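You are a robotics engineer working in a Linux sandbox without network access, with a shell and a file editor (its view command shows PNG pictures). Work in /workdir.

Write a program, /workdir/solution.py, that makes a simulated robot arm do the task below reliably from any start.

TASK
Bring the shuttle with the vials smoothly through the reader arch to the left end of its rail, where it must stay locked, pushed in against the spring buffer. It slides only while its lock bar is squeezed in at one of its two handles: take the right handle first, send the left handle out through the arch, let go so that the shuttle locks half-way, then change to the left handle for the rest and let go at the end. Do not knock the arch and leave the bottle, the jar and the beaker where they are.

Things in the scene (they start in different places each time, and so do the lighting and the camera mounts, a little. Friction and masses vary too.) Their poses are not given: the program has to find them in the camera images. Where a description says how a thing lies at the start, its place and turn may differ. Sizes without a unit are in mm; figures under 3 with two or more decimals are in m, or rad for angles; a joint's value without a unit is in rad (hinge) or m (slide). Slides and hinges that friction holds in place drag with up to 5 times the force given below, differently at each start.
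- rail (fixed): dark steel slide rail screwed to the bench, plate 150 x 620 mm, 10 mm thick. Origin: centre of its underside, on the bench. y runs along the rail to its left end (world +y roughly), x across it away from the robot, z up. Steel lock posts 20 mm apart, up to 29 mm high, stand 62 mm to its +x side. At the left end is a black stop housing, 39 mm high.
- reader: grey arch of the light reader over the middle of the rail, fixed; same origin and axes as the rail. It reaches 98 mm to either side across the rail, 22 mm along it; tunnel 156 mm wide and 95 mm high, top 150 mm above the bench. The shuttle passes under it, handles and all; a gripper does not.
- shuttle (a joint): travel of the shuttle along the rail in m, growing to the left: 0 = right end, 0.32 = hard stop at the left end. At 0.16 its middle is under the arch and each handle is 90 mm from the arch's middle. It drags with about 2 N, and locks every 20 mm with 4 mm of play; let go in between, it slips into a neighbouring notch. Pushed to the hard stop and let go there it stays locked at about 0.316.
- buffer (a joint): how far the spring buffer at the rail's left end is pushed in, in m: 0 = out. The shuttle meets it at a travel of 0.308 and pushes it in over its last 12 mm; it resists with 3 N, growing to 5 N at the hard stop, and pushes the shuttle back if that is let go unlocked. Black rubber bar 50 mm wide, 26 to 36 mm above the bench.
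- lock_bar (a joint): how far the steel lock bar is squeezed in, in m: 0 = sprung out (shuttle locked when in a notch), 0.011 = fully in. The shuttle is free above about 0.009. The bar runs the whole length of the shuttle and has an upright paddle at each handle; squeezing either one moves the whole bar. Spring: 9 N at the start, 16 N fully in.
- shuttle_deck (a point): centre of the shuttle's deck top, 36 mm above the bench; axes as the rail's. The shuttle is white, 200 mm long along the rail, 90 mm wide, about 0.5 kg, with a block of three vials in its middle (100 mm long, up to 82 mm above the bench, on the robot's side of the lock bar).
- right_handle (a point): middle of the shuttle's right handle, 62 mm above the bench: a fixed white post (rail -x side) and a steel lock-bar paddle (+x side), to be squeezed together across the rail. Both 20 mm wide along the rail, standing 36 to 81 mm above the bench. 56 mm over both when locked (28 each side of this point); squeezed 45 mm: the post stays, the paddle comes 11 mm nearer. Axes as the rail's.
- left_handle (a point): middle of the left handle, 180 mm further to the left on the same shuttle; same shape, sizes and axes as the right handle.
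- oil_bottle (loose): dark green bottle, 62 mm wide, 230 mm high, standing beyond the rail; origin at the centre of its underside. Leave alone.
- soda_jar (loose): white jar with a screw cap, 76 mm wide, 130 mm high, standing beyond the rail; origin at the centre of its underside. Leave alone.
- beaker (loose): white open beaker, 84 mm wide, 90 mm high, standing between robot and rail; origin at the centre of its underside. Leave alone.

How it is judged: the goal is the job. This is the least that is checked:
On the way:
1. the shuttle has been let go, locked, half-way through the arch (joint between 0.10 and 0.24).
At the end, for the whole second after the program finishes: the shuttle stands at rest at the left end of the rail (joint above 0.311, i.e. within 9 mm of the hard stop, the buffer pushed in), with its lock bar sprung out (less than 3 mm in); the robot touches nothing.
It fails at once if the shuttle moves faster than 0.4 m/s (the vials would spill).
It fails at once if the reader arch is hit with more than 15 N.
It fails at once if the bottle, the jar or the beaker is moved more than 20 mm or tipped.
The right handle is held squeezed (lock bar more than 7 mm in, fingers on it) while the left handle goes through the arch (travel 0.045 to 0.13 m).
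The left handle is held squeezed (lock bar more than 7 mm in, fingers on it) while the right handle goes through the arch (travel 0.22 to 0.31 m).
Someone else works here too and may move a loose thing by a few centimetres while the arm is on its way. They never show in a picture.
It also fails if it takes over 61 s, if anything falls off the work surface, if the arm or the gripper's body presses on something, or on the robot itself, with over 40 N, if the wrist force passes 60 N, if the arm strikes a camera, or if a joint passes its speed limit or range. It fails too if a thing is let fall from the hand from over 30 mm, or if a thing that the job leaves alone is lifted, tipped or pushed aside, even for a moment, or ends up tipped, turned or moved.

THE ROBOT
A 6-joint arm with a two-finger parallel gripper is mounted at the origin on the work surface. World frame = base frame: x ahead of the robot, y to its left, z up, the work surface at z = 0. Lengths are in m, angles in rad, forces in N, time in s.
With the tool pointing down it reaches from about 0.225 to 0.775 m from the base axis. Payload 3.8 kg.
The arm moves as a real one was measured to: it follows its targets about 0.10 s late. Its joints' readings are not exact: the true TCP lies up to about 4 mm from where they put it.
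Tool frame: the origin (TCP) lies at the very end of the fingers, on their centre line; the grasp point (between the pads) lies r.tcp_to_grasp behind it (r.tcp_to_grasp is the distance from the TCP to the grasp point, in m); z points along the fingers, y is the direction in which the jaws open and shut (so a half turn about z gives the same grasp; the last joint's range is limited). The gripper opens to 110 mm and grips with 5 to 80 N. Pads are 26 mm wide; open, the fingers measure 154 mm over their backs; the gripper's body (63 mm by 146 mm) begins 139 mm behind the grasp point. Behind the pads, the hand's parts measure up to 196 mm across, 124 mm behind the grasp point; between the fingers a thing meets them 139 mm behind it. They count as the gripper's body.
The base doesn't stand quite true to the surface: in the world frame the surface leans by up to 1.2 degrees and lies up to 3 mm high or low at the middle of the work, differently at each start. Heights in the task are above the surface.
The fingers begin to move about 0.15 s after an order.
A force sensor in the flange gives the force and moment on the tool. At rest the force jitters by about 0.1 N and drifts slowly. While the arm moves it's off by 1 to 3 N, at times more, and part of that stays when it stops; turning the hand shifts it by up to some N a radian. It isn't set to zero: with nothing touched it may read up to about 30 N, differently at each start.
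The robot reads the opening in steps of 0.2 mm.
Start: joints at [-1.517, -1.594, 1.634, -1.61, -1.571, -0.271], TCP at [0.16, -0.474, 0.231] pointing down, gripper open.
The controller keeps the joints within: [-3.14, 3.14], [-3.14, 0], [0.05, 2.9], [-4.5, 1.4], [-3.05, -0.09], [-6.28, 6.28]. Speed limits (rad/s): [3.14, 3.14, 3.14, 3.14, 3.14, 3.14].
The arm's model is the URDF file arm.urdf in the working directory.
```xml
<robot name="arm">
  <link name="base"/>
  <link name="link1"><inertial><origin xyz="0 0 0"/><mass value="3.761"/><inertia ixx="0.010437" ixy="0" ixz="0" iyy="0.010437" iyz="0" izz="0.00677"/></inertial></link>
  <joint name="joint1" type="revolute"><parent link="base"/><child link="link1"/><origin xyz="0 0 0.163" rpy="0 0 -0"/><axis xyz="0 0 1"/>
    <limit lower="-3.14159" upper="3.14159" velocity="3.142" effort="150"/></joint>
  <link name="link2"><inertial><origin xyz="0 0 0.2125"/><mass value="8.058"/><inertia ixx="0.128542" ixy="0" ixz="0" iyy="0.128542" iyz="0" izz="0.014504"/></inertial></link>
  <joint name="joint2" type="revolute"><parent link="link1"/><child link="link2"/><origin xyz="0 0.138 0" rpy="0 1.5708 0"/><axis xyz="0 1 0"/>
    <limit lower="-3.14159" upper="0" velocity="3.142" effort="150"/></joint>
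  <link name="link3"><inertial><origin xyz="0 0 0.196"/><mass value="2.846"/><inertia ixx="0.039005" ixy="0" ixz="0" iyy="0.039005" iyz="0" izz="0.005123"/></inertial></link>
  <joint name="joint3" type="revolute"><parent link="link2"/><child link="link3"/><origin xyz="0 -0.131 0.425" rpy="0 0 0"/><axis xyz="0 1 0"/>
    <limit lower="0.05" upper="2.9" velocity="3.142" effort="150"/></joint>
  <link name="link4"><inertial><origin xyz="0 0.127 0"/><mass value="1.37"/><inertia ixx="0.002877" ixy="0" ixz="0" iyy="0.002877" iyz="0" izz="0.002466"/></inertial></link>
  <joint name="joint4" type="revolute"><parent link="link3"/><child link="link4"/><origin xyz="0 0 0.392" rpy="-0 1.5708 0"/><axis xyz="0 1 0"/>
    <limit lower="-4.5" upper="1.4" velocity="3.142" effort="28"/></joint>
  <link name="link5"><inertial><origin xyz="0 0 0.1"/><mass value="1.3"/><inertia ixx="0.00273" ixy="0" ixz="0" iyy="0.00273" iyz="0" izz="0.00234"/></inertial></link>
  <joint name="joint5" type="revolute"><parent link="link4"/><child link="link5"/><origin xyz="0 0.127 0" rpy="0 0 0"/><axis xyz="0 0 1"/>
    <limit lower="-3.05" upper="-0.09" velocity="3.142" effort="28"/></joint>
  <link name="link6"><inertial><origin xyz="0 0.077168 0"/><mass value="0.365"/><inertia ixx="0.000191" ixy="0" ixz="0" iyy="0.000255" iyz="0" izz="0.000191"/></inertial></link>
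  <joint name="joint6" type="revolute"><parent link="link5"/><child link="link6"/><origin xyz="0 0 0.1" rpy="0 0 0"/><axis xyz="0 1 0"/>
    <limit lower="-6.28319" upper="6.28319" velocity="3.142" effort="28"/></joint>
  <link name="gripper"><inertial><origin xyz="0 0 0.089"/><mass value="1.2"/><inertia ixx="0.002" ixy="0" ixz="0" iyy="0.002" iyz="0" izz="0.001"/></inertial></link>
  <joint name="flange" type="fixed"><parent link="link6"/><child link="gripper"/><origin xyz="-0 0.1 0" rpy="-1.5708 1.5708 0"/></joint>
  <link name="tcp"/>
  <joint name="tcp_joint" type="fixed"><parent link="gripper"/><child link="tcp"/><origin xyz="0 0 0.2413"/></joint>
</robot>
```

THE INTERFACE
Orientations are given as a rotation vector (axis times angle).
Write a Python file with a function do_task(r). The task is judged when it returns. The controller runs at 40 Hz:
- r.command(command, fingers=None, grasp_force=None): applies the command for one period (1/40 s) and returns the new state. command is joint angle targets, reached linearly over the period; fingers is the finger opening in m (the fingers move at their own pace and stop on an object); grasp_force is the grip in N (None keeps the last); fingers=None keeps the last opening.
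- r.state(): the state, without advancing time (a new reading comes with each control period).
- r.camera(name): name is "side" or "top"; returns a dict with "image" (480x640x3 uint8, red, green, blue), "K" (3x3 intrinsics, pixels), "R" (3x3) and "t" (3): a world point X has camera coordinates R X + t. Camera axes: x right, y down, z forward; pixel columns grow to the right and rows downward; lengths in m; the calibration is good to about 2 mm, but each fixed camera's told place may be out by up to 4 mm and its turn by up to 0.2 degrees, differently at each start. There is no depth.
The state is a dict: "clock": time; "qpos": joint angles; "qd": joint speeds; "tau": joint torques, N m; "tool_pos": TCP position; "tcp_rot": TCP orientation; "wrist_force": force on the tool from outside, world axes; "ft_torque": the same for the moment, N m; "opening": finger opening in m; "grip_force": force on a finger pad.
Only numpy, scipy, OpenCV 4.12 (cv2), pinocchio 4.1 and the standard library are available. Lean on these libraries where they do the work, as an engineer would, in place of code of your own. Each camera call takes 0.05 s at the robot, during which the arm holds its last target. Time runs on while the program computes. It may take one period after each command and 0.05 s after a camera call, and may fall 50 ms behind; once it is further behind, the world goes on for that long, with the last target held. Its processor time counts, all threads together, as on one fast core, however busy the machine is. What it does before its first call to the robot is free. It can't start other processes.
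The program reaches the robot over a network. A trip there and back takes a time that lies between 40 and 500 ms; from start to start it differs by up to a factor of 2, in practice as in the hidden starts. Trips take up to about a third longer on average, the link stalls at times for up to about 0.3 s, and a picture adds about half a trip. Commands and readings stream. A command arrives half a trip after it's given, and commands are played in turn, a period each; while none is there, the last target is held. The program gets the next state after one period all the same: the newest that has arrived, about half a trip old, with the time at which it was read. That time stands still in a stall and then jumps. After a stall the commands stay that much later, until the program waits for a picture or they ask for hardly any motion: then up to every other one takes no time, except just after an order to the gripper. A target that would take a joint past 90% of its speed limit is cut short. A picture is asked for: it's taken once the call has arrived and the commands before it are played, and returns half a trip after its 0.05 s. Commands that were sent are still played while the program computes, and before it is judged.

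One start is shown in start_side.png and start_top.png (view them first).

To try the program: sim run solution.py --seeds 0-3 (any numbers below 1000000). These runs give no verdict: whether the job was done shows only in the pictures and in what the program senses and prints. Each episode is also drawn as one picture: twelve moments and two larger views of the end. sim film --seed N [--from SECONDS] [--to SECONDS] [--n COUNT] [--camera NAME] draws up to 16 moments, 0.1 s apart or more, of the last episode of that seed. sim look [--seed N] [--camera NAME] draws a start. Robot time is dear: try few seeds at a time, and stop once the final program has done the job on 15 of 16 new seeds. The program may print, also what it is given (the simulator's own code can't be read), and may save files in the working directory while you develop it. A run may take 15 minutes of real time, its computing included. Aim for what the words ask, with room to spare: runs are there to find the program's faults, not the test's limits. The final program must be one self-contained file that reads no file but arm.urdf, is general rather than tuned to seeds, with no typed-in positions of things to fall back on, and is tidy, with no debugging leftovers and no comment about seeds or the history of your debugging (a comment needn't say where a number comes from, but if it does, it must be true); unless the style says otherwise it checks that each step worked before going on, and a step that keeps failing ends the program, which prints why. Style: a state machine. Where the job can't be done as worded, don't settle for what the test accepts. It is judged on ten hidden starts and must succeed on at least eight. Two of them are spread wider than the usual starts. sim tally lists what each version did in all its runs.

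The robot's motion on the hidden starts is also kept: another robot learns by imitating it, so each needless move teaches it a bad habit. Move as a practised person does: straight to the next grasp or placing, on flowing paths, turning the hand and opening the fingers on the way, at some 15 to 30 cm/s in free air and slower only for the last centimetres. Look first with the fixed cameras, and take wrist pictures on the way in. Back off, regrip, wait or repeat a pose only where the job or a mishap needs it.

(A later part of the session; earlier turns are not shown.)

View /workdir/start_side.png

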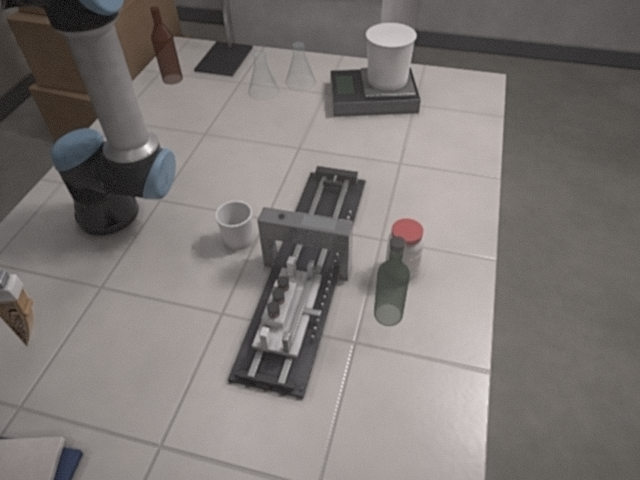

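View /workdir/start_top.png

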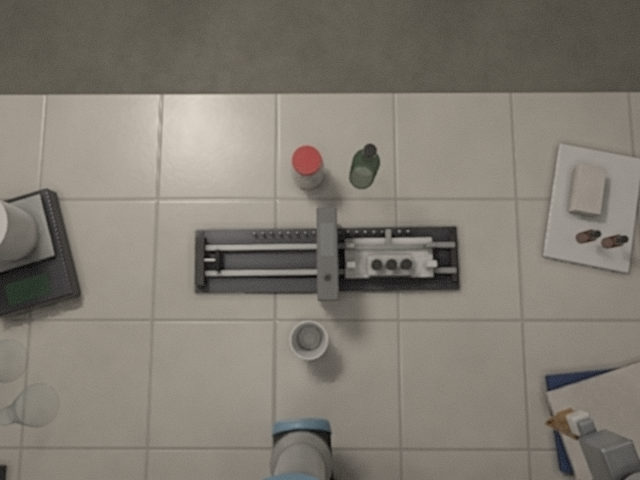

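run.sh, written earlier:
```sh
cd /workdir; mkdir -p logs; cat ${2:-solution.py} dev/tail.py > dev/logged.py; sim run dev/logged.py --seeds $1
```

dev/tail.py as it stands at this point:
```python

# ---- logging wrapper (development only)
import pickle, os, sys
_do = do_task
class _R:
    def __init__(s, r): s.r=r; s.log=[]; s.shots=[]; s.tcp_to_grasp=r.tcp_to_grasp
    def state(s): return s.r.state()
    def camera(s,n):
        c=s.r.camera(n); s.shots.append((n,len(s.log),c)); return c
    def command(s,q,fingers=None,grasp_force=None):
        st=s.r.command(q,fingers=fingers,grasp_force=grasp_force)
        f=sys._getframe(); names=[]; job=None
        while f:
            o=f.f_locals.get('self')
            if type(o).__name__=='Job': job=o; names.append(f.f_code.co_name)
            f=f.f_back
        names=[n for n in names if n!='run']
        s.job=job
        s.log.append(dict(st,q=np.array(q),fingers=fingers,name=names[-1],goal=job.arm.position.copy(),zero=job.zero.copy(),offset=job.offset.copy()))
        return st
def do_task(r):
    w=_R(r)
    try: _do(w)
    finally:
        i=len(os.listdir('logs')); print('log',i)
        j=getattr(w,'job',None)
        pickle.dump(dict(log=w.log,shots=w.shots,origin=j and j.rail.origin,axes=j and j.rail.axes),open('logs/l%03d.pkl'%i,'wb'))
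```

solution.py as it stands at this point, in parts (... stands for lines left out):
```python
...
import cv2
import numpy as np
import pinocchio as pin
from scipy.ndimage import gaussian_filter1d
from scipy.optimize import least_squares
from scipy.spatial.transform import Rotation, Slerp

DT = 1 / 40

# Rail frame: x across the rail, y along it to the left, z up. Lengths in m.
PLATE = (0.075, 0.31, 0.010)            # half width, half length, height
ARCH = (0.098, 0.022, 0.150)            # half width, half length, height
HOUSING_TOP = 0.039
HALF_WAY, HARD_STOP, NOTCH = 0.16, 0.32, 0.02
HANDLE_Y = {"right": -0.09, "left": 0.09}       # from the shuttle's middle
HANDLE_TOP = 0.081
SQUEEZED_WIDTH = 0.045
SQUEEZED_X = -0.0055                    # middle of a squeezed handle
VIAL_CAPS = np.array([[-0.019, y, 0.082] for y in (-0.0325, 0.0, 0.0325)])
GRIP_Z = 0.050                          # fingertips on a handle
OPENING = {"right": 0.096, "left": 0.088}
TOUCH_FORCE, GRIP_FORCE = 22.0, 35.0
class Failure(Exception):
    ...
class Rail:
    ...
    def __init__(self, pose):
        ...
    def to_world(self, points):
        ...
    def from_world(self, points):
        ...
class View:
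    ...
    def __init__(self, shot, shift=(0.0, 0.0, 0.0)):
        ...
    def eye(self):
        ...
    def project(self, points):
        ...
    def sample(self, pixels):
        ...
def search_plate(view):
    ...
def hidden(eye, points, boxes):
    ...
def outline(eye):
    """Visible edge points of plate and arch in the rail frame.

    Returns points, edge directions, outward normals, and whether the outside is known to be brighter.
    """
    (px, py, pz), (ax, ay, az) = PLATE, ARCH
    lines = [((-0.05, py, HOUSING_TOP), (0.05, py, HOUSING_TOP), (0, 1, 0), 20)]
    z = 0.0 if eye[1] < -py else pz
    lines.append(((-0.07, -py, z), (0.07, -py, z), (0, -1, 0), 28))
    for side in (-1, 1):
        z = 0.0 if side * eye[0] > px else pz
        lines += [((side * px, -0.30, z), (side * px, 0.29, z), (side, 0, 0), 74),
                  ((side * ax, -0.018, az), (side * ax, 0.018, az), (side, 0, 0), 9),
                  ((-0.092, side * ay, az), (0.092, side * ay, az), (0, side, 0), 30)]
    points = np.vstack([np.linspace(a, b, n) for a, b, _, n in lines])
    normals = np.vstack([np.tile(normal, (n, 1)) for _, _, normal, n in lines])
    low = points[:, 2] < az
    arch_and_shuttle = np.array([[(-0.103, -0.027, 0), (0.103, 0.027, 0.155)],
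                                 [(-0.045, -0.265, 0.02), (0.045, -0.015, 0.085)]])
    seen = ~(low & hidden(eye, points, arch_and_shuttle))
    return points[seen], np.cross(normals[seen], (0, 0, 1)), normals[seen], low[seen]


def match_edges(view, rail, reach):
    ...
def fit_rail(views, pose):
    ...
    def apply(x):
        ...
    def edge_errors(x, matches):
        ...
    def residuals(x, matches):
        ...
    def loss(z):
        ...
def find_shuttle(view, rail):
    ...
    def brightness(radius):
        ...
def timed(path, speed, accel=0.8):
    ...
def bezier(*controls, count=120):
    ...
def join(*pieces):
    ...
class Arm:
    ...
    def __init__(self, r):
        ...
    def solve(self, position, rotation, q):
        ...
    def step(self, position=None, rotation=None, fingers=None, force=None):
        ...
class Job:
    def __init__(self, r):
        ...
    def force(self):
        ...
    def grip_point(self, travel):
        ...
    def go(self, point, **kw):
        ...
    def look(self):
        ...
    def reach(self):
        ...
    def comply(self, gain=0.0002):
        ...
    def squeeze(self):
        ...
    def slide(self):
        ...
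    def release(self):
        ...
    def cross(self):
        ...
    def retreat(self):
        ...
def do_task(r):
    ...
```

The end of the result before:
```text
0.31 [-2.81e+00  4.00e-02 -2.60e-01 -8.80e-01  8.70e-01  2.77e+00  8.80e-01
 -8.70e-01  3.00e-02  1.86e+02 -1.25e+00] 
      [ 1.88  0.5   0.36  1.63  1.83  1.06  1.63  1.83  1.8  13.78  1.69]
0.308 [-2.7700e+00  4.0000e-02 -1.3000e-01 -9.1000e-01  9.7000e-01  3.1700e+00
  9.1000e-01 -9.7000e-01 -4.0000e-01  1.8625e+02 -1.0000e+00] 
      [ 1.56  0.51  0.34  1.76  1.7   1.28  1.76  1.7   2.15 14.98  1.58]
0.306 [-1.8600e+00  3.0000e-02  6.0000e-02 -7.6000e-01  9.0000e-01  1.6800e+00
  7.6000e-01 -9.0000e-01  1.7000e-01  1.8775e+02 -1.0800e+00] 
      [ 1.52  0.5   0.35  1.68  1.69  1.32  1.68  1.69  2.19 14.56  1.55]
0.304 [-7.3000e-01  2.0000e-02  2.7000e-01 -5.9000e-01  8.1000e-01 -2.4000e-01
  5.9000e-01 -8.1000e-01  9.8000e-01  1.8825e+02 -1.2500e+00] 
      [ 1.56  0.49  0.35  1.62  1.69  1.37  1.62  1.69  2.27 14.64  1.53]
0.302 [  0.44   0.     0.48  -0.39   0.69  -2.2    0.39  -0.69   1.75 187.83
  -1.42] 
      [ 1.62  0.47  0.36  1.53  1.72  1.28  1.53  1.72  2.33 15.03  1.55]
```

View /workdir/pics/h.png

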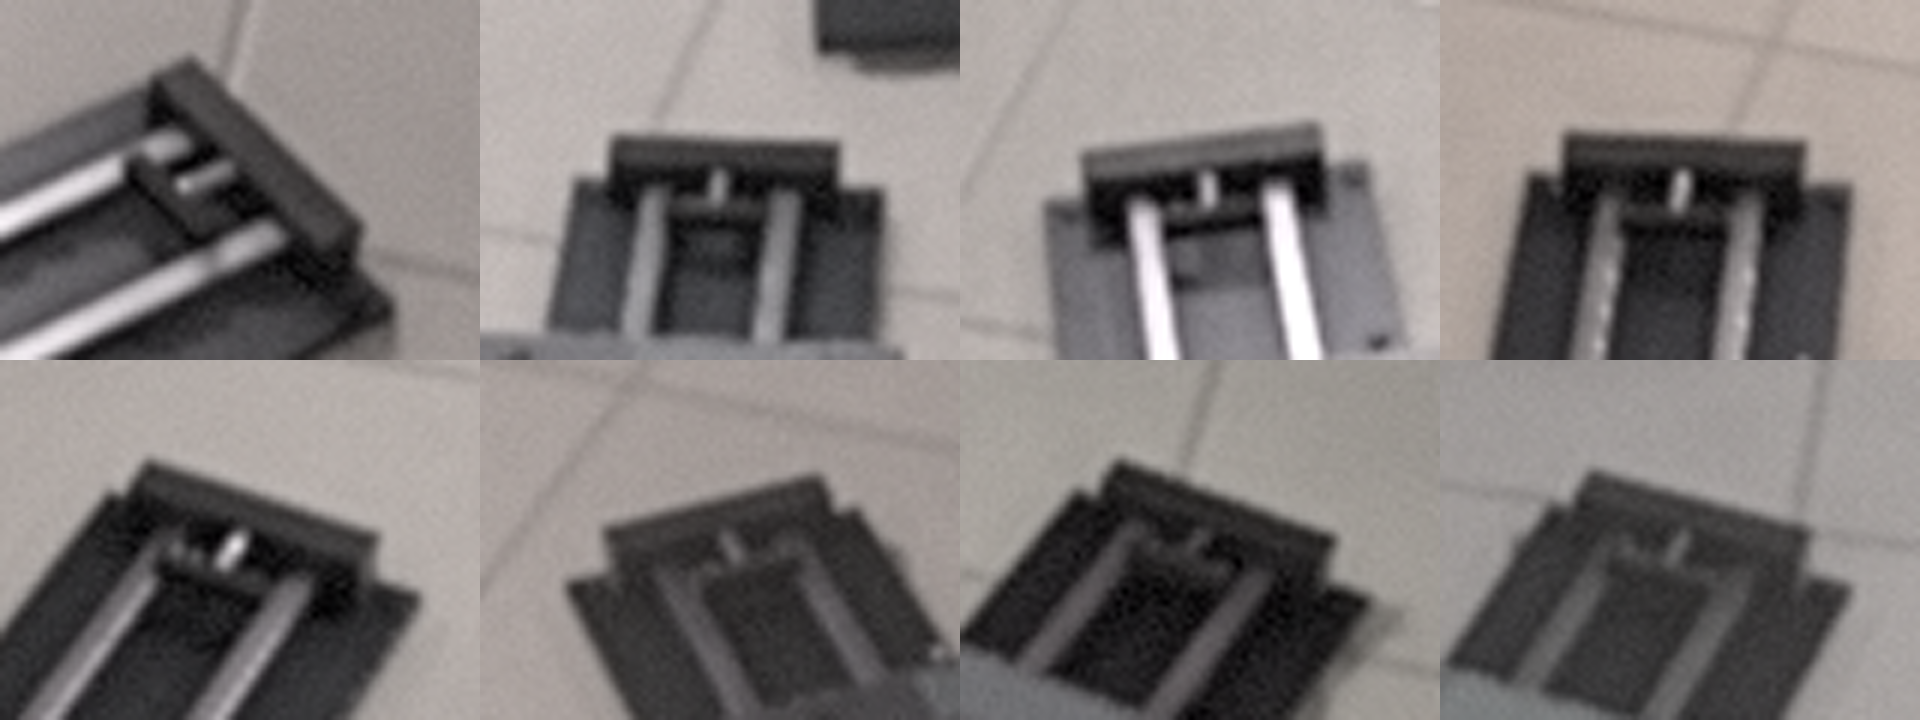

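```bash
cd /workdir; sed -i 's/(-0.05, py, HOUSING_TOP), (0.05, py, HOUSING_TOP)/(-0.05, *HOUSING_EDGE), (0.05, *HOUSING_EDGE)/; s/^HOUSING_TOP = 0.039/HOUSING_EDGE = (0.305, 0.039)           # y and z of the far top edge of the stop housing/' solution.py
cat > dev/show.py <<'E'
import pickle,sys,numpy as np
d=pickle.load(open('logs/l%03d.pkl'%int(sys.argv[1]),'rb')); k=int(sys.argv[2]) if len(sys.argv)>2 else 3
only=sys.argv[3].split(',') if len(sys.argv)>3 else None
f=lambda v,w=7:' '.join('%*.1f'%(w,x) for x in v)
for i,s in enumerate(d['log']):
    if i%k==0 and (not only or s['name'] in only):
        print('%4d %6.2f %-8s'%(i,s['clock'],s['name']),f((s['goal']-d['origin'])@d['axes']*1e3),'|',f((s['tool_pos']-d['origin'])@d['axes']*1e3),'| F',f((s['wrist_force']-s['zero'])@d['axes'],6),'| w %.1f g %.1f'%(s['opening']*1e3,s['grip_force']))
E
bash dev/run.sh 0; python3 dev/show.py 0 3
```

```text
seed 0: ran (23.27 s, 0.28 s of it while the program computed)
  peaks (forces smoothed over 0.04 s; joint_speed as a share of its limit): {'wrist_N': 37.43, 'joint_speed': 0.49}
  printed:
    [ 5.44872633e-01 -1.21887944e-01  3.97577510e-04] 190 0.04000000000000005 0.52476984
    (np.float64(0.07400000000000008), np.float32(0.27383697))
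    (np.float64(0.3170000000000003), np.float32(0.1924056))
    log 0
seed 0 drawn, picture: /workdir/pics/film_13_0.png
1 run
   0   0.53 reach      -48.2  -518.8   232.6 |   -48.2  -518.8   232.6 | F   -1.5    6.8  -10.5 | w 110.5 g 0.0
   3   0.61 reach      -48.1  -517.6   232.4 |   -48.2  -518.8   232.6 | F   -1.4    7.0  -10.1 | w 110.5 g 0.0
   6   0.68 reach      -47.6  -514.0   232.1 |   -48.2  -518.6   232.5 | F   -1.9    6.4  -10.3 | w 110.5 g 0.0
   9   0.72 reach      -46.5  -506.2   231.2 |   -48.1  -518.3   232.5 | F   -1.9    6.3  -10.6 | w 109.9 g 0.0
  12   0.82 reach      -44.7  -493.7   229.8 |   -47.6  -514.6   232.1 | F   -1.8    6.8  -10.2 | w 97.7 g 0.0
  15   0.91 reach      -42.4  -476.8   227.8 |   -46.9  -508.9   231.4 | F   -1.6    4.6  -11.0 | w 96.3 g 0.0
  18   0.98 reach      -39.6  -456.8   225.3 |   -45.4  -498.7   230.3 | F   -1.6    4.9  -11.1 | w 96.1 g 0.0
  21   1.06 reach      -36.8  -436.2   222.4 |   -43.2  -483.8   228.5 | F   -2.0    6.0  -10.3 | w 95.9 g 0.0
  24   1.13 reach      -33.9  -415.7   219.3 |   -40.6  -465.3   226.3 | F   -1.2    7.4  -10.9 | w 95.9 g 0.0
  27   1.21 reach      -31.1  -395.2   215.8 |   -37.8  -445.2   223.6 | F   -0.5    8.2  -10.8 | w 95.9 g 0.0
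  30   1.27 reach      -28.3  -374.7   211.9 |   -35.2  -427.0   221.0 | F   -0.7    6.6  -10.0 | w 95.9 g 0.0
  33   1.36 reach      -25.5  -354.4   207.4 |   -32.1  -404.1   217.3 | F   -1.5    8.6  -11.4 | w 95.9 g 0.0
  36   1.43 reach      -22.7  -334.2   202.3 |   -29.6  -386.0   214.0 | F    0.9    7.3  -11.6 | w 95.9 g 0.0
  39   1.51 reach      -19.9  -314.3   196.4 |   -26.4  -363.3   209.3 | F    1.4    8.2  -10.8 | w 95.9 g 0.0
  42   1.57 reach      -17.2  -294.6   189.5 |   -23.9  -345.4   205.1 | F    0.7    7.4  -10.1 | w 95.9 g 0.0
  45   1.66 reach      -14.6  -275.5   181.2 |   -20.8  -323.1   198.9 | F    1.7    7.7   -9.7 | w 95.9 g 0.0
  48   1.73 reach      -12.0  -257.2   171.3 |   -18.1  -303.3   192.4 | F    2.5    8.8  -10.2 | w 95.9 g 0.0
  51   1.81 reach       -9.7  -240.5   159.3 |   -15.4  -284.0   184.8 | F    2.1    7.6  -10.6 | w 95.9 g 0.0
  54   1.88 reach       -7.8  -226.9   145.6 |   -12.8  -265.4   175.6 | F    3.6    7.5  -10.2 | w 95.9 g 0.0
  57   1.96 reach       -6.6  -217.7   131.6 |   -10.4  -248.1   164.5 | F    4.6    7.6   -9.9 | w 95.9 g 0.0
  60   2.03 reach       -5.9  -212.6   118.3 |    -8.4  -233.2   151.5 | F    4.1    9.1   -9.7 | w 95.9 g 0.0
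  63   2.11 reach       -5.6  -210.5   106.6 |    -7.0  -222.2   137.7 | F    3.7    8.5  -10.3 | w 95.9 g 0.0
  66   2.18 reach       -5.5  -210.0    96.8 |    -6.1  -215.2   124.2 | F    3.3    7.5  -10.5 | w 95.9 g 0.0
  69   2.25 reach       -5.5  -210.0    88.6 |    -5.8  -211.9   113.1 | F    4.2    7.6   -9.8 | w 95.9 g 0.0
  72   2.33 reach       -5.5  -210.0    81.5 |    -5.6  -210.3   101.2 | F    3.8    8.2  -10.9 | w 95.9 g 0.0
  75   2.41 reach       -5.5  -210.0    74.8 |    -5.6  -210.0    92.3 | F    4.4    7.2  -10.9 | w 95.9 g 0.0
  78   2.48 reach       -5.5  -210.0    68.0 |    -5.5  -210.0    84.7 | F    4.4    6.5  -10.9 | w 95.9 g 0.0
  81   2.56 reach       -5.5  -210.0    61.3 |    -5.5  -210.0    77.7 | F    4.3    7.2   -9.7 | w 95.9 g 0.0
  84   2.63 reach       -5.5  -210.0    54.9 |    -5.5  -210.0    71.0 | F    4.4    7.0  -10.1 | w 95.9 g 0.0
  87   2.71 reach       -5.5  -210.0    51.1 |    -5.5  -210.0    64.2 | F    4.0    7.1  -10.9 | w 95.9 g 0.0
  90   2.78 reach       -5.5  -210.0    50.1 |    -5.5  -210.0    57.8 | F    4.5    7.7  -11.7 | w 95.9 g 0.0
  93   2.86 squeeze     -5.5  -210.0    50.0 |    -5.6  -210.0    53.0 | F    4.1    6.6  -10.6 | w 95.9 g 0.0
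  96   2.93 squeeze     -5.5  -210.0    50.0 |    -5.7  -210.0    50.7 | F    4.4    7.7  -10.7 | w 95.9 g 0.0
  99   3.01 squeeze     -5.5  -210.0    50.0 |    -5.6  -210.0    50.1 | F    4.3    7.3  -10.1 | w 95.9 g 0.0
 102   3.08 squeeze     -5.5  -210.0    50.0 |    -5.5  -210.0    50.0 | F    4.6    7.7  -10.4 | w 95.9 g 0.0
 105   3.15 squeeze     -5.5  -210.0    50.0 |    -5.5  -210.0    50.0 | F    0.1    0.0   -0.3 | w 95.9 g 0.0
 108   3.23 squeeze     -5.5  -210.0    50.0 |    -5.5  -210.0    50.0 | F   -0.0   -0.2   -0.3 | w 95.9 g 0.0
 111   3.30 squeeze     -5.5  -210.0    50.0 |    -5.5  -210.0    50.0 | F   -0.1    0.0    0.1 | w 95.9 g 0.0
 114   3.38 squeeze     -5.5  -210.0    50.0 |    -5.5  -210.0    50.0 | F   -0.1   -0.2    0.1 | w 79.0 g 0.0
 117   3.46 squeeze     -5.5  -210.0    50.0 |    -4.5  -210.0    50.4 | F   13.5    0.0   -3.0 | w 47.3 g 10.8
 120   3.52 squeeze     -5.5  -210.0    50.0 |    -5.8  -210.1    50.0 | F   -6.1   -0.8    6.6 | w 42.9 g 22.0
 123   3.61 squeeze     -5.5  -210.0    50.0 |    -5.8  -210.1    50.1 | F   -6.0   -1.1    5.9 | w 42.9 g 22.0
 126   3.68 squeeze     -5.5  -210.0    50.0 |    -5.8  -210.1    50.1 | F   -5.9   -0.9    6.0 | w 42.9 g 22.0
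 129   3.76 squeeze     -5.5  -210.0    50.0 |    -5.8  -210.1    50.1 | F   -5.9   -1.1    5.9 | w 42.9 g 22.0
 132   3.83 squeeze     -5.5  -210.0    50.0 |    -5.8  -210.1    50.1 | F   -5.8   -1.3    6.0 | w 42.9 g 22.0
 135   3.91 squeeze     -5.5  -210.0    50.0 |    -5.8  -210.1    50.1 | F   -5.9   -0.8    5.8 | w 42.9 g 22.0
 138   3.98 squeeze     -5.5  -210.0    50.0 |    -5.8  -210.1    50.1 | F   -5.7   -1.0    6.0 | w 42.9 g 22.0
 141   4.06 squeeze     -5.5  -210.0    50.0 |    -5.8  -210.1    50.1 | F   -5.8   -1.0    6.0 | w 42.9 g 22.0
 144   4.13 squeeze     -5.5  -210.0    50.0 |    -5.8  -210.1    50.1 | F   -5.5   -1.1    6.2 | w 42.9 g 22.0
 147   4.21 squeeze     -5.5  -210.0    50.0 |    -5.8  -210.1    50.1 | F   -5.8   -1.2    5.9 | w 42.9 g 22.0
 150   4.28 squeeze     -5.5  -210.0    50.0 |    -5.8  -210.1    50.1 | F   -5.8   -1.0    5.7 | w 42.9 g 22.0
 153   4.36 squeeze     -5.5  -210.0    50.0 |    -5.8  -210.1    50.1 | F   -5.8   -0.9    5.9 | w 42.9 g 22.0
 156   4.43 squeeze     -5.6  -210.0    50.1 |    -5.8  -210.1    50.1 | F   -6.0   -1.0    6.0 | w 42.9 g 22.0
 159   4.51 squeeze     -5.6  -210.0    50.2 |    -5.8  -210.1    50.1 | F   -5.2   -1.2    5.3 | w 42.9 g 22.0
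 162   4.58 squeeze     -5.7  -210.0    50.2 |    -5.8  -210.1    50.1 | F   -4.7   -1.1    4.3 | w 42.9 g 22.0
 165   4.66 squeeze     -5.7  -210.0    50.2 |    -5.9  -210.1    50.2 | F   -3.8   -1.2    3.4 | w 42.9 g 22.0
 168   4.73 squeeze     -5.8  -210.0    50.3 |    -5.9  -210.1    50.2 | F   -3.0   -1.3    2.4 | w 42.9 g 22.0
 171   4.81 squeeze     -5.8  -210.0    50.3 |    -5.9  -210.1    50.2 | F   -2.6   -1.5    1.7 | w 42.9 g 22.0
 174   4.88 squeeze     -5.8  -210.0    50.3 |    -5.9  -210.1    50.3 | F   -2.4   -1.4    1.3 | w 42.9 g 22.0
 177   4.96 squeeze     -5.8  -210.0    50.3 |    -5.9  -210.1    50.3 | F   -2.2   -1.3    1.1 | w 42.9 g 22.0
 180   5.03 squeeze     -5.8  -210.0    50.3 |    -5.9  -210.1    50.3 | F   -2.0   -1.4    1.0 | w 42.9 g 22.0
 183   5.11 squeeze     -5.8  -210.0    50.3 |    -5.9  -210.1    50.3 | F   -1.9   -1.6    1.2 | w 42.9 g 22.0
 186   5.17 squeeze     -5.8  -210.0    50.3 |    -5.9  -210.1    50.3 | F   -1.9   -1.6    1.0 | w 42.9 g 22.0
 189   5.26 squeeze     -5.9  -210.0    50.3 |    -5.9  -210.1    50.3 | F   -1.7   -1.5    1.0 | w 42.9 g 22.0
 192   5.33 squeeze     -5.9  -210.0    50.3 |    -5.9  -210.1    50.3 | F   -1.7   -1.5    1.1 | w 42.9 g 22.0
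 195   5.41 squeeze     -5.9  -210.0    50.3 |    -5.9  -210.1    50.3 | F   -1.8   -1.4    0.9 | w 42.9 g 22.0
 198   5.48 squeeze     -5.9  -210.0    50.3 |    -5.9  -210.1    50.3 | F   -1.7   -1.3    0.9 | w 42.9 g 22.0
 201   5.56 squeeze     -5.9  -210.0    50.3 |    -5.9  -210.1    50.3 | F   -1.5   -1.4    0.9 | w 42.9 g 22.0
 204   5.63 squeeze     -5.9  -210.0    50.3 |    -5.9  -210.1    50.3 | F   -1.7   -1.5    0.9 | w 42.9 g 22.0
 207   5.70 squeeze     -5.9  -210.0    50.3 |    -5.9  -210.1    50.3 | F   -1.9   -1.5    0.8 | w 42.9 g 22.0
 210   5.78 squeeze     -5.9  -210.0    50.3 |    -5.9  -210.1    50.3 | F   -1.5   -1.5    0.7 | w 42.9 g 22.0
 213   5.86 squeeze     -5.9  -210.0    50.3 |    -5.9  -210.1    50.3 | F   -1.7   -1.3    0.8 | w 42.9 g 22.0
 216   5.92 squeeze     -5.9  -210.0    50.3 |    -6.0  -210.1    50.2 | F   -2.4   -1.2    3.2 | w 42.4 g 35.0
 219   6.01 squeeze     -5.9  -210.0    50.3 |    -6.0  -210.1    50.3 | F   -2.7   -1.6    2.0 | w 42.4 g 35.0
 222   6.08 squeeze     -5.9  -210.0    50.3 |    -6.0  -210.1    50.3 | F   -2.5   -1.4    1.6 | w 42.4 g 35.0
 225   6.16 squeeze     -5.9  -210.0    50.3 |    -6.1  -210.1    50.3 | F   -2.3   -1.4    1.5 | w 42.4 g 35.0
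 228   6.22 squeeze     -5.9  -210.0    50.3 |    -6.1  -210.1    50.3 | F   -2.1   -1.6    1.0 | w 42.4 g 35.0
 231   6.31 squeeze     -5.9  -210.0    50.3 |    -6.1  -210.1    50.3 | F   -2.0   -1.6    0.9 | w 42.4 g 35.0
 234   6.38 slide       -5.9  -209.9    50.3 |    -6.1  -210.1    50.3 | F   -1.8   -1.5    0.9 | w 42.4 g 35.0
 237   6.46 slide       -5.9  -209.3    50.3 |    -6.1  -210.1    50.3 | F   -1.7   -1.6    0.9 | w 42.4 g 35.0
 240   6.53 slide       -5.9  -207.4    50.3 |    -6.1  -210.0    50.3 | F   -1.7   -2.8    1.3 | w 42.4 g 35.0
 243   6.61 slide       -6.0  -203.8    50.3 |    -6.1  -209.8    50.3 | F   -2.2   -7.5    0.6 | w 42.4 g 35.0
 246   6.68 slide       -6.0  -198.5    50.3 |    -6.1  -208.1    50.3 | F   -2.0   -7.1    1.3 | w 42.4 g 35.0
 249   6.76 slide       -6.0  -191.6    50.3 |    -6.1  -204.7    50.3 | F   -3.1   -8.4    1.8 | w 42.4 g 35.0
 252   6.83 slide       -6.0  -184.2    50.3 |    -6.1  -199.6    50.3 | F   -2.7   -8.2    2.1 | w 42.4 g 35.0
 255   6.91 slide       -6.0  -176.7    50.3 |    -6.1  -193.0    50.3 | F   -4.2   -8.0    3.7 | w 42.4 g 35.0
 258   6.97 slide       -6.1  -169.2    50.4 |    -6.1  -186.6    50.3 | F   -4.0   -7.6    3.8 | w 42.4 g 35.0
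 261   7.06 slide       -6.1  -161.7    50.4 |    -6.2  -178.3    50.4 | F   -4.2   -7.9    4.1 | w 42.4 g 35.0
 264   7.13 slide       -6.1  -154.2    50.4 |    -6.2  -170.8    50.4 | F   -4.3   -7.7    4.4 | w 42.4 g 35.0
 267   7.21 slide       -6.2  -146.7    50.5 |    -6.2  -163.3    50.4 | F   -4.1   -7.6    3.4 | w 42.4 g 35.0
 270   7.28 slide       -6.2  -139.2    50.5 |    -6.3  -155.8    50.5 | F   -3.2   -7.6    3.4 | w 42.4 g 35.0
 273   7.36 slide       -6.2  -131.7    50.5 |    -6.3  -148.3    50.5 | F   -3.5   -7.5    3.7 | w 42.4 g 35.0
 276   7.43 slide       -6.3  -124.2    50.6 |    -6.3  -140.8    50.5 | F   -3.3   -7.6    3.4 | w 42.4 g 35.0
 279   7.51 slide       -6.3  -116.7    50.6 |    -6.4  -133.3    50.5 | F   -4.3   -7.1    3.4 | w 42.4 g 35.0
 282   7.58 slide       -6.3  -109.2    50.6 |    -6.4  -126.6    50.6 | F   -3.8   -7.1    2.9 | w 42.4 g 35.0
 285   7.66 slide       -6.4  -102.2    50.6 |    -6.4  -118.3    50.6 | F   -3.9   -7.7    3.7 | w 42.4 g 35.0
 288   7.73 slide       -6.4   -96.7    50.7 |    -6.5  -110.8    50.6 | F   -4.6   -6.9    3.7 | w 42.4 g 35.0
 291   7.80 slide       -6.4   -92.9    50.7 |    -6.5  -104.7    50.6 | F   -3.6   -6.7    3.7 | w 42.4 g 35.0
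 294   7.88 slide       -6.5   -90.8    50.7 |    -6.5   -98.3    50.7 | F   -3.3   -6.8    3.8 | w 42.4 g 35.0
 297   7.96 slide       -6.5   -90.1    50.8 |    -6.6   -94.3    50.7 | F   -2.8   -7.1    2.6 | w 42.4 g 35.0
 300   8.03 slide       -6.5   -90.0    50.8 |    -6.5   -92.0    50.7 | F   -1.8   -6.7    1.9 | w 42.4 g 35.0
 303   8.11 release     -6.5   -90.0    50.8 |    -6.6   -91.1    50.7 | F   -1.5   -6.2    1.6 | w 42.4 g 35.0
 306   8.18 release     -6.5   -90.0    50.8 |    -6.6   -90.8    50.7 | F   -1.4   -6.6    1.5 | w 42.4 g 35.0
 309   8.26 release     -6.5   -90.0    50.8 |    -6.6   -90.8    50.7 | F   -1.3   -6.5    1.7 | w 42.4 g 35.0
 312   8.33 release     -6.5   -90.0    50.8 |    -6.6   -90.7    50.7 | F   -1.3   -7.0    1.5 | w 42.4 g 35.0
 315   8.40 release     -6.5   -90.0    50.8 |    -6.6   -90.8    50.7 | F   -1.4   -6.9    1.5 | w 42.4 g 35.0
 318   8.47 release     -6.5   -90.0    50.8 |    -6.6   -90.8    50.7 | F   -1.5   -6.8    1.8 | w 42.4 g 35.0
 321   8.56 release     -6.5   -90.0    50.8 |    -6.6   -90.8    50.7 | F   -1.5   -6.6    1.8 | w 42.4 g 35.0
 324   8.63 release     -6.5   -90.0    50.8 |    -6.6   -90.8    50.7 | F   -1.5   -6.8    1.3 | w 42.4 g 35.0
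 327   8.71 release     -6.5   -90.0    50.8 |    -6.6   -90.8    50.7 | F   -1.4   -6.8    1.6 | w 42.4 g 35.0
 330   8.78 release     -6.5   -90.0    50.8 |    -6.1   -90.6    50.9 | F   14.8   -2.2   -4.9 | w 47.3 g 7.0
 333   8.86 release     -6.5   -90.0    50.8 |    -5.9   -90.4    50.9 | F   -1.2   -1.3   -0.5 | w 71.5 g 0.0
 336   8.93 release     -6.5   -90.0    50.8 |    -6.5   -90.1    50.7 | F   -0.8   -1.1   -0.1 | w 84.5 g 0.0
 339   9.01 release     -6.5   -90.0    50.8 |    -6.5   -90.0    50.8 | F   -0.5   -1.1    0.1 | w 87.3 g 0.0
 342   9.08 release     -6.5   -90.0    50.8 |    -6.5   -90.0    50.8 | F   -0.6   -1.3    0.0 | w 87.9 g 0.0
 345   9.16 release     -6.5   -90.0    50.8 |    -6.5   -90.0    50.8 | F   -0.4   -1.1    0.0 | w 88.1 g 0.0
 348   9.23 release     -6.5   -90.0    50.8 |    -6.5   -90.0    50.8 | F   -0.5   -1.3   -0.0 | w 88.1 g 0.0
 351   9.31 release     -6.5   -90.0    50.8 |    -6.5   -90.0    50.8 | F   -0.3   -1.4    0.1 | w 88.1 g 0.0
 354   9.38 release     -6.5   -90.0    50.8 |    -6.5   -90.0    50.8 | F   -0.4   -1.0    0.1 | w 88.1 g 0.0
 357   9.45 release     -6.5   -90.0    50.8 |    -6.5   -90.0    50.8 | F   -0.4   -1.2   -0.1 | w 88.1 g 0.0
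 360   9.53 release     -6.5   -90.0    50.8 |    -6.5   -90.0    50.8 | F   -0.2   -1.2   -0.2 | w 88.1 g 0.0
 363   9.61 cross       -6.5   -90.0    51.2 |    -6.5   -90.0    50.8 | F   -0.3   -1.2   -0.0 | w 88.1 g 0.0
 366   9.68 cross       -6.5   -90.0    53.7 |    -6.5   -90.0    50.8 | F   -0.2   -1.2   -0.2 | w 88.1 g 0.0
 369   9.75 cross       -6.5   -90.0    59.2 |    -6.6   -90.0    51.2 | F   -0.1   -1.6   -0.6 | w 88.1 g 0.0
 372   9.83 cross       -6.5   -90.0    65.9 |    -6.7   -90.0    53.8 | F   -0.2   -0.5   -0.7 | w 88.1 g 0.0
 375   9.91 cross       -6.5   -90.0    72.7 |    -6.7   -90.0    58.8 | F   -0.7   -0.7   -0.6 | w 88.1 g 0.0
 378   9.98 cross       -6.5   -90.0    79.4 |    -6.5   -90.0    65.2 | F   -1.0   -1.0   -1.1 | w 88.1 g 0.0
 381  10.06 cross       -6.5   -90.0    86.2 |    -6.5   -90.0    71.9 | F   -0.6    0.7   -0.2 | w 88.1 g 0.0
 384  10.13 cross       -6.5   -90.0    93.7 |    -6.5   -90.0    78.7 | F    0.2    0.3   -1.4 | w 88.1 g 0.0
 387  10.20 cross       -6.5   -89.9   102.4 |    -6.5   -90.0    84.8 | F   -1.0   -1.0   -1.5 | w 88.1 g 0.0
 390  10.28 cross       -6.5   -89.3   112.6 |    -6.5   -90.0    93.1 | F   -0.2   -1.1   -1.0 | w 88.1 g 0.0
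< truncated lines 141-159 >
...   89.9    99.5 | F    0.1   -0.5    0.3 | w 88.1 g 0.0
 450  11.78 cross       -6.5    90.0    76.4 |    -6.6    90.0    91.2 | F    0.7   -0.4    0.0 | w 88.1 g 0.0
 453  11.86 cross       -6.5    90.0    69.6 |    -6.5    90.0    83.9 | F   -0.6   -1.2    0.4 | w 88.1 g 0.0
 456  11.93 cross       -6.5    90.0    62.9 |    -6.5    90.0    77.1 | F    0.7   -0.1    0.5 | w 88.1 g 0.0
 459  12.01 cross       -6.5    90.0    56.4 |    -6.5    90.0    70.3 | F    0.0   -1.4   -0.5 | w 88.1 g 0.0
 462  12.08 cross       -6.5    90.0    52.2 |    -6.5    90.0    63.6 | F   -0.4   -0.4    0.6 | w 88.1 g 0.0
 465  12.16 cross       -6.5    90.0    50.9 |    -6.6    90.0    57.3 | F   -0.6   -0.4   -0.7 | w 88.1 g 0.0
 468  12.23 squeeze     -6.5    90.0    50.8 |    -6.6    89.9    53.0 | F   -0.6   -0.5    0.1 | w 88.1 g 0.0
 471  12.31 squeeze     -6.5    90.0    50.8 |    -6.7    89.9    51.2 | F   -1.1   -0.6    0.1 | w 88.1 g 0.0
 474  12.38 squeeze     -6.5    90.0    50.8 |    -6.6    90.0    50.8 | F   -1.3   -0.5    0.8 | w 88.1 g 0.0
 477  12.45 squeeze     -6.5    90.0    50.8 |    -6.5    90.0    50.8 | F   -1.1   -0.8    0.7 | w 88.1 g 0.0
 480  12.53 squeeze     -6.5    90.0    50.8 |    -6.5    90.0    50.8 | F    0.1    0.2   -0.2 | w 88.1 g 0.0
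 483  12.61 squeeze     -6.5    90.0    50.8 |    -6.5    90.0    50.8 | F    0.2    0.2   -0.0 | w 88.1 g 0.0
 486  12.68 squeeze     -6.5    90.0    50.8 |    -6.5    90.0    50.8 | F    0.1    0.4   -0.2 | w 87.5 g 0.0
 489  12.76 squeeze     -6.5    90.0    50.8 |    -6.5    90.0    50.8 | F    0.2    0.2    0.1 | w 68.2 g 0.0
 492  12.83 squeeze     -6.5    90.0    50.8 |    -6.3    90.0    50.9 | F  -17.4   -1.5    6.9 | w 43.1 g 22.9
 495  12.91 squeeze     -6.5    90.0    50.8 |    -6.8    90.0    50.9 | F   -2.9   -1.4    3.7 | w 42.9 g 22.0
 498  12.98 squeeze     -6.5    90.0    50.8 |    -6.8    90.0    50.9 | F   -2.9   -1.3    3.8 | w 42.9 g 22.0
 501  13.06 squeeze     -6.5    90.0    50.8 |    -6.8    90.0    50.9 | F   -2.7   -1.3    3.4 | w 42.9 g 22.0
 504  13.13 squeeze     -6.5    90.0    50.8 |    -6.8    90.0    50.9 | F   -2.9   -1.3    3.9 | w 42.9 g 22.0
 507  13.21 squeeze     -6.5    90.0    50.8 |    -6.8    90.0    50.9 | F   -2.6   -1.2    3.6 | w 42.9 g 22.0
 510  13.28 squeeze     -6.5    90.0    50.8 |    -6.8    90.0    50.9 | F   -2.6   -1.5    3.7 | w 42.9 g 22.0
 513  13.36 squeeze     -6.5    90.0    50.8 |    -6.8    90.0    50.9 | F   -2.9   -1.2    3.5 | w 42.9 g 22.0
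 516  13.43 squeeze     -6.5    90.0    50.8 |    -6.8    90.0    50.9 | F   -2.9   -1.3    3.7 | w 42.9 g 22.0
 519  13.51 squeeze     -6.5    90.0    50.8 |    -6.8    90.0    50.9 | F   -2.7   -1.3    3.7 | w 42.9 g 22.0
 522  13.57 squeeze     -6.5    90.0    50.8 |    -6.8    90.0    50.9 | F   -2.5   -1.4    3.5 | w 42.9 g 22.0
 525  13.66 squeeze     -6.5    90.0    50.8 |    -6.8    90.0    50.9 | F   -2.5   -1.2    3.7 | w 42.9 g 22.0
 528  13.73 squeeze     -6.5    90.0    50.8 |    -6.8    90.0    50.9 | F   -2.6   -1.1    3.8 | w 42.9 g 22.0
 531  13.81 squeeze     -6.5    90.0    50.8 |    -6.8    90.0    50.9 | F   -3.0   -1.4    3.6 | w 42.9 g 22.0
 534  13.88 squeeze     -6.6    90.0    50.9 |    -6.8    90.0    50.9 | F   -2.7   -1.3    3.6 | w 42.9 g 22.0
 537  13.96 squeeze     -6.6    90.0    50.9 |    -6.8    90.0    50.9 | F   -2.7   -1.4    3.4 | w 42.9 g 22.0
 540  14.03 squeeze     -6.6    90.0    50.9 |    -6.9    90.0    50.9 | F   -2.4   -1.0    2.8 | w 42.9 g 22.0
 543  14.11 squeeze     -6.6    90.0    50.9 |    -6.9    90.0    50.9 | F   -2.2   -1.0    2.4 | w 42.9 g 22.0
 546  14.18 squeeze     -6.6    90.0    50.9 |    -6.9    90.0    50.9 | F   -1.8   -0.9    2.2 | w 42.9 g 22.0
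 549  14.26 squeeze     -6.6    90.0    50.9 |    -6.9    90.0    50.9 | F   -1.8   -1.1    1.9 | w 42.9 g 22.0
 552  14.32 squeeze     -6.6    90.0    51.0 |    -6.9    90.0    50.9 | F   -1.7   -0.7    1.7 | w 42.9 g 22.0
 555  14.40 squeeze     -6.6    90.0    51.0 |    -6.9    90.0    50.9 | F   -1.5   -0.8    1.5 | w 42.9 g 22.0
 558  14.48 squeeze     -6.6    90.0    51.0 |    -6.9    90.0    50.9 | F   -1.7   -0.9    1.6 | w 42.9 g 22.0
 561  14.55 squeeze     -6.6    90.0    51.0 |    -6.9    90.0    50.9 | F   -1.7   -0.9    1.7 | w 42.9 g 22.0
 564  14.63 squeeze     -6.6    90.0    51.0 |    -6.9    90.0    50.9 | F   -1.4   -1.1    1.6 | w 42.9 g 22.0
 567  14.71 squeeze     -6.6    90.0    51.0 |    -6.9    90.0    51.0 | F   -1.4   -0.8    1.6 | w 42.9 g 22.0
 570  14.78 squeeze     -6.6    90.0    51.0 |    -6.9    90.0    51.0 | F   -1.6   -0.9    1.6 | w 42.9 g 22.0
 573  14.86 squeeze     -6.6    90.0    51.0 |    -6.9    90.0    50.9 | F   -1.5   -1.0    1.5 | w 42.9 g 22.0
 576  14.93 squeeze     -6.6    90.0    51.0 |    -6.9    90.0    50.9 | F   -1.4   -0.9    1.4 | w 42.9 g 22.0
 579  15.01 squeeze     -6.6    90.0    51.0 |    -6.9    90.0    51.0 | F   -1.7   -1.0    1.6 | w 42.9 g 22.0
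 582  15.08 squeeze     -6.6    90.0    51.0 |    -6.9    90.0    51.0 | F   -1.8   -0.8    1.5 | w 42.9 g 22.0
 585  15.16 squeeze     -6.6    90.0    51.0 |    -6.9    90.0    51.0 | F   -1.5   -0.8    1.4 | w 42.9 g 22.0
 588  15.23 squeeze     -6.6    90.0    51.0 |    -6.9    90.0    50.9 | F   -1.0   -1.1    1.4 | w 42.9 g 22.0
 591  15.31 squeeze     -6.7    90.0    51.0 |    -7.0    90.0    50.9 | F   -2.3   -1.2    2.3 | w 42.4 g 35.0
 594  15.38 squeeze     -6.7    90.0    51.0 |    -7.0    90.0    51.0 | F   -2.2   -1.2    2.0 | w 42.4 g 35.0
 597  15.45 squeeze     -6.7    90.0    51.0 |    -7.0    90.0    51.0 | F   -1.9   -0.7    1.9 | w 42.4 g 35.0
 600  15.53 squeeze     -6.7    90.0    51.0 |    -7.0    90.0    51.0 | F   -1.7   -1.0    1.6 | w 42.4 g 35.0
 603  15.61 squeeze     -6.7    90.0    51.0 |    -7.0    90.0    51.0 | F   -1.7   -1.2    1.4 | w 42.4 g 35.0
 606  15.68 squeeze     -6.7    90.0    51.0 |    -7.0    90.0    51.0 | F   -1.3   -0.6    1.5 | w 42.4 g 35.0
 609  15.76 slide       -6.7    90.1    51.0 |    -7.0    90.0    51.0 | F   -1.4   -0.7    1.6 | w 42.4 g 35.0
 612  15.83 slide       -6.7    90.8    51.0 |    -7.0    90.0    51.0 | F   -1.7   -0.8    1.6 | w 42.4 g 35.0
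 615  15.90 slide       -6.7    92.6    51.0 |    -7.0    90.1    51.0 | F   -1.7   -2.1    1.7 | w 42.4 g 35.0
 618  15.98 slide       -6.7    96.2    51.0 |    -7.0    90.3    50.9 | F   -3.3   -6.5    3.8 | w 42.4 g 35.0
 621  16.06 slide       -6.7   101.5    51.1 |    -7.0    92.0    50.9 | F   -3.3   -6.8    3.5 | w 42.4 g 35.0
 624  16.12 slide       -6.8   108.4    51.1 |    -7.0    95.0    50.9 | F   -4.0   -7.1    3.1 | w 42.4 g 35.0
 627  16.21 slide       -6.8   115.8    51.1 |    -7.1   100.5    51.0 | F   -3.6   -7.8    3.0 | w 42.4 g 35.0
 630  16.28 slide       -6.8   123.3    51.1 |    -7.1   107.1    50.9 | F   -3.9   -7.5    2.1 | w 42.4 g 35.0
 633  16.36 slide       -6.9   130.8    51.2 |    -7.1   114.3    50.9 | F   -2.8   -7.1    2.0 | w 42.4 g 35.0
 636  16.40 slide       -6.9   138.3    51.2 |    -7.1   118.5    51.0 | F   -3.6   -8.0    2.4 | w 42.4 g 35.0
 639  16.51 slide       -6.9   145.8    51.2 |    -7.1   128.9    51.1 | F   -2.9   -3.5    2.3 | w 42.4 g 35.0
 642  16.58 slide       -6.9   153.3    51.2 |    -7.2   132.7    51.1 | F   -3.7   -8.1    4.2 | w 42.4 g 35.0
 645  16.66 slide       -7.0   160.8    51.2 |    -7.2   138.1    51.1 | F   -3.9   -7.6    3.7 | w 42.4 g 35.0
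 648  16.73 slide       -7.0   168.3    51.3 |    -7.2   144.4    51.1 | F   -3.9   -6.3    2.5 | w 42.4 g 35.0
 651  16.81 slide       -7.1   175.8    51.3 |    -7.2   152.7    51.1 | F   -3.4   -6.5    3.1 | w 42.4 g 35.0
 654  16.88 slide       -7.1   183.3    51.3 |    -7.3   160.2    51.1 | F   -2.0   -6.6    3.3 | w 42.4 g 35.0
 657  16.95 slide       -7.1   190.8    51.3 |    -7.3   166.8    51.2 | F   -2.7   -7.7    2.4 | w 42.4 g 35.0
 660  17.03 slide       -7.1   198.3    51.3 |    -7.3   175.2    51.2 | F   -3.4   -6.9    4.4 | w 42.4 g 35.0
 663  17.10 slide       -7.1   205.8    51.4 |    -7.3   181.8    51.2 | F   -2.7   -6.3    3.1 | w 42.4 g 35.0
 666  17.18 slide       -7.2   213.3    51.4 |    -7.3   190.2    51.3 | F   -3.9   -6.7    2.8 | w 42.4 g 35.0
 669  17.26 slide       -7.2   220.8    51.4 |    -7.4   197.7    51.3 | F   -2.9   -7.1    2.9 | w 42.4 g 35.0
 672  17.33 slide       -7.2   227.6    51.5 |    -7.4   205.2    51.3 | F   -3.0   -6.8    2.5 | w 42.4 g 35.0
 675  17.41 slide       -7.2   232.8    51.5 |    -7.4   212.7    51.4 | F   -2.8   -7.1    2.5 | w 42.4 g 35.0
 678  17.48 slide       -7.3   236.6    51.5 |    -7.4   220.0    51.4 | F   -2.9   -6.4    2.1 | w 42.4 g 35.0
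 681  17.56 slide       -7.3   239.1    51.5 |    -7.4   226.7    51.5 | F   -3.6   -6.3    1.7 | w 42.4 g 35.0
 684  17.63 slide       -7.3   240.8    51.5 |    -7.4   231.9    51.5 | F   -3.4   -5.5    3.0 | w 42.4 g 35.0
 687  17.71 slide       -7.3   242.0    51.5 |    -7.5   235.7    51.5 | F   -3.5   -6.2    4.0 | w 42.4 g 35.0
 690  17.78 slide       -7.4   242.9    51.6 |    -7.5   238.3    51.5 | F   -3.8   -9.7    5.3 | w 42.4 g 35.0
 693  17.85 slide       -7.4   243.5    51.6 |    -7.5   239.6    51.5 | F   -4.0   -9.0    4.6 | w 42.4 g 35.0
 696  17.93 slide       -7.4   244.2    51.7 |    -7.5   240.9    51.5 | F   -3.1   -9.3    5.0 | w 42.4 g 35.0
 699  18.01 slide       -7.5   244.8    51.7 |    -7.5   241.8    51.6 | F   -2.7   -9.7    4.7 | w 42.4 g 35.0
 702  18.08 slide       -7.5   245.4    51.8 |    -7.5   242.4    51.6 | F   -2.4   -9.4    4.0 | w 42.4 g 35.0
 705  18.16 slide       -7.5   246.0    51.8 |    -7.5   243.0    51.6 | F   -2.3   -9.8    3.4 | w 42.4 g 35.0
 708  18.23 slide       -7.5   246.6    51.8 |    -7.5   243.6    51.6 | F   -2.0  -10.9    2.9 | w 42.4 g 35.0
 711  18.31 slide       -7.5   247.2    51.9 |    -7.5   244.2    51.6 | F   -1.6  -10.8    2.8 | w 42.4 g 35.0
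 714  18.38 slide       -7.5   247.8    51.9 |    -7.5   244.7    51.6 | F   -1.9  -10.7    2.8 | w 42.4 g 35.0
 717  18.38 slide       -7.5   248.4    51.9 |    -7.5   244.7    51.6 | F   -1.9  -10.7    2.8 | w 42.4 g 35.0
 720  18.52 slide       -7.5   249.0    51.9 |    -7.5   245.8    51.6 | F   -1.5  -10.9    3.1 | w 42.4 g 35.0
 723  18.61 slide       -7.5   249.6    51.9 |    -7.5   246.4    51.6 | F   -1.7  -11.1    2.5 | w 42.4 g 35.0
 726  18.68 slide       -7.5   250.2    51.9 |    -7.5   246.9    51.6 | F   -1.8  -10.6    2.3 | w 42.4 g 35.0
 729  18.76 slide       -7.5   250.8    52.0 |    -7.5   247.5    51.6 | F   -2.2  -11.1    2.1 | w 42.4 g 35.0
 732  18.82 slide       -7.5   251.4    52.0 |    -7.5   248.0    51.7 | F   -2.2  -11.0    1.8 | w 42.4 g 35.0
 735  18.91 slide       -7.5   252.0    52.0 |    -7.5   248.7    51.7 | F   -1.0  -11.1    1.9 | w 42.4 g 35.0
 738  18.98 slide       -7.5   252.6    52.0 |    -7.6   249.2    51.7 | F   -1.4  -11.8    1.7 | w 42.4 g 35.0
 741  19.06 slide       -7.5   253.2    52.0 |    -7.6   249.9    51.7 | F   -1.1  -11.6    2.0 | w 42.4 g 35.0
 744  19.13 slide       -7.5   253.8    52.0 |    -7.6   250.2    51.6 | F   -2.0  -14.9    3.5 | w 42.4 g 35.0
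 747  19.21 slide       -7.6   254.4    52.0 |    -7.5   250.4    51.6 | F   -3.4  -18.5    4.8 | w 42.4 g 35.0
 750  19.28 slide       -7.6   255.0    52.1 |    -7.5   250.5    51.6 | F   -4.6  -22.2    6.1 | w 42.4 g 35.0
 753  19.36 slide       -7.6   255.6    52.2 |    -7.5   250.7    51.5 | F   -5.6  -26.3    6.6 | w 42.4 g 35.0
 756  19.43 release     -7.6   255.6    52.2 |    -7.5   250.9    51.5 | F   -6.1  -28.8    7.9 | w 42.4 g 35.0
 759  19.51 release     -7.6   255.6    52.2 |    -7.5   251.0    51.5 | F   -6.4  -32.6    8.9 | w 42.4 g 35.0
 762  19.57 release     -7.6   255.6    52.2 |    -7.5   251.2    51.5 | F   -6.8  -34.2    9.6 | w 42.4 g 35.0
 765  19.66 release     -7.6   255.6    52.2 |    -7.5   251.2    51.5 | F   -7.3  -34.6    9.8 | w 42.4 g 35.0
 768  19.73 release     -7.6   255.6    52.2 |    -7.5   251.2    51.5 | F   -7.0  -34.7   10.0 | w 42.4 g 35.0
 771  19.81 release     -7.6   255.6    52.2 |    -7.5   251.2    51.5 | F   -6.9  -34.5    9.6 | w 42.4 g 35.0
 774  19.88 release     -7.6   255.6    52.2 |    -7.5   251.2    51.5 | F   -7.2  -34.7    9.9 | w 42.4 g 35.0
 777  19.96 release     -7.6   255.6    52.2 |    -7.5   251.2    51.5 | F   -7.1  -34.7    9.9 | w 42.4 g 35.0
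 780  20.03 release     -7.6   255.6    52.2 |    -7.5   251.2    51.5 | F   -6.9  -34.7    9.7 | w 42.4 g 35.0
 783  20.11 release     -7.6   255.6    52.2 |    -6.9   251.7    51.6 | F   14.7  -12.6   -3.7 | w 47.3 g 6.9
 786  20.18 release     -7.6   255.6    52.2 |    -6.1   253.9    52.1 | F    2.6   -1.0   -0.1 | w 68.4 g 0.0
 789  20.25 release     -7.6   255.6    52.2 |    -7.4   255.4    52.2 | F    0.6   -0.3   -1.2 | w 83.9 g 0.0
 792  20.33 release     -7.6   255.6    52.2 |    -7.6   255.5    52.2 | F    0.9   -0.4   -1.0 | w 87.3 g 0.0
 795  20.41 release     -7.6   255.6    52.2 |    -7.6   255.6    52.2 | F    0.7   -0.5   -1.0 | w 87.9 g 0.0
 798  20.48 release     -7.6   255.6    52.2 |    -7.6   255.6    52.2 | F    1.2   -0.5   -1.2 | w 88.1 g 0.0
 801  20.56 release     -7.6   255.6    52.2 |    -7.6   255.6    52.2 | F    1.3   -0.5   -1.1 | w 88.1 g 0.0
 804  20.63 release     -7.6   255.6    52.2 |    -7.6   255.6    52.2 | F    1.3   -0.5   -1.2 | w 88.1 g 0.0
 807  20.71 release     -7.6   255.6    52.2 |    -7.6   255.6    52.2 | F    1.0   -0.3   -1.3 | w 88.1 g 0.0
 810  20.78 release     -7.6   255.6    52.2 |    -7.6   255.6    52.2 | F    1.2   -0.6   -1.2 | w 88.1 g 0.0
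 813  20.86 release     -7.6   255.6    52.2 |    -7.6   255.6    52.2 | F    1.4   -0.5   -1.0 | w 88.1 g 0.0
 816  20.93 retreat     -7.6   255.6    52.4 |    -7.6   255.6    52.2 | F    1.3   -0.4   -1.3 | w 88.1 g 0.0
 819  21.01 retreat     -7.6   255.6    54.9 |    -7.6   255.6    52.2 | F    1.0   -0.5   -1.2 | w 88.1 g 0.0
 822  21.08 retreat     -7.6   255.6    61.7 |    -7.7   255.5    52.6 | F    1.5   -0.6   -1.6 | w 88.1 g 0.0
 825  21.16 retreat     -7.6   255.6    72.8 |    -7.8   255.4    55.1 | F    1.0    0.1   -2.0 | w 88.1 g 0.0
 828  21.23 retreat     -7.6   255.6    87.2 |    -7.9   255.4    60.5 | F    1.7    0.6   -1.8 | w 88.1 g 0.0
 831  21.31 retreat     -7.6   255.6   102.1 |    -7.8   255.4    72.0 | F   -0.2   -0.2   -2.6 | w 88.1 g 0.0
 834  21.38 retreat     -7.6   255.6   115.7 |    -7.7   255.5    84.1 | F    0.4    0.2   -1.6 | w 88.1 g 0.0
 837  21.46 retreat     -7.6   255.6   125.4 |    -7.6   255.6   100.4 | F    0.2   -0.1   -1.3 | w 88.1 g 0.0
 840  21.53 retreat     -7.6   255.6   130.6 |    -7.5   255.7   113.9 | F   -0.3   -0.4   -0.1 | w 88.1 g 0.0
 843  21.61 retreat     -7.6   255.6   132.1 |    -7.4   255.8   123.9 | F    0.2    0.2   -0.3 | w 88.1 g 0.0
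 846  21.68 retreat     -7.6   255.6   132.2 |    -7.4   255.8   129.7 | F    0.5    0.6   -0.3 | w 88.1 g 0.0
```

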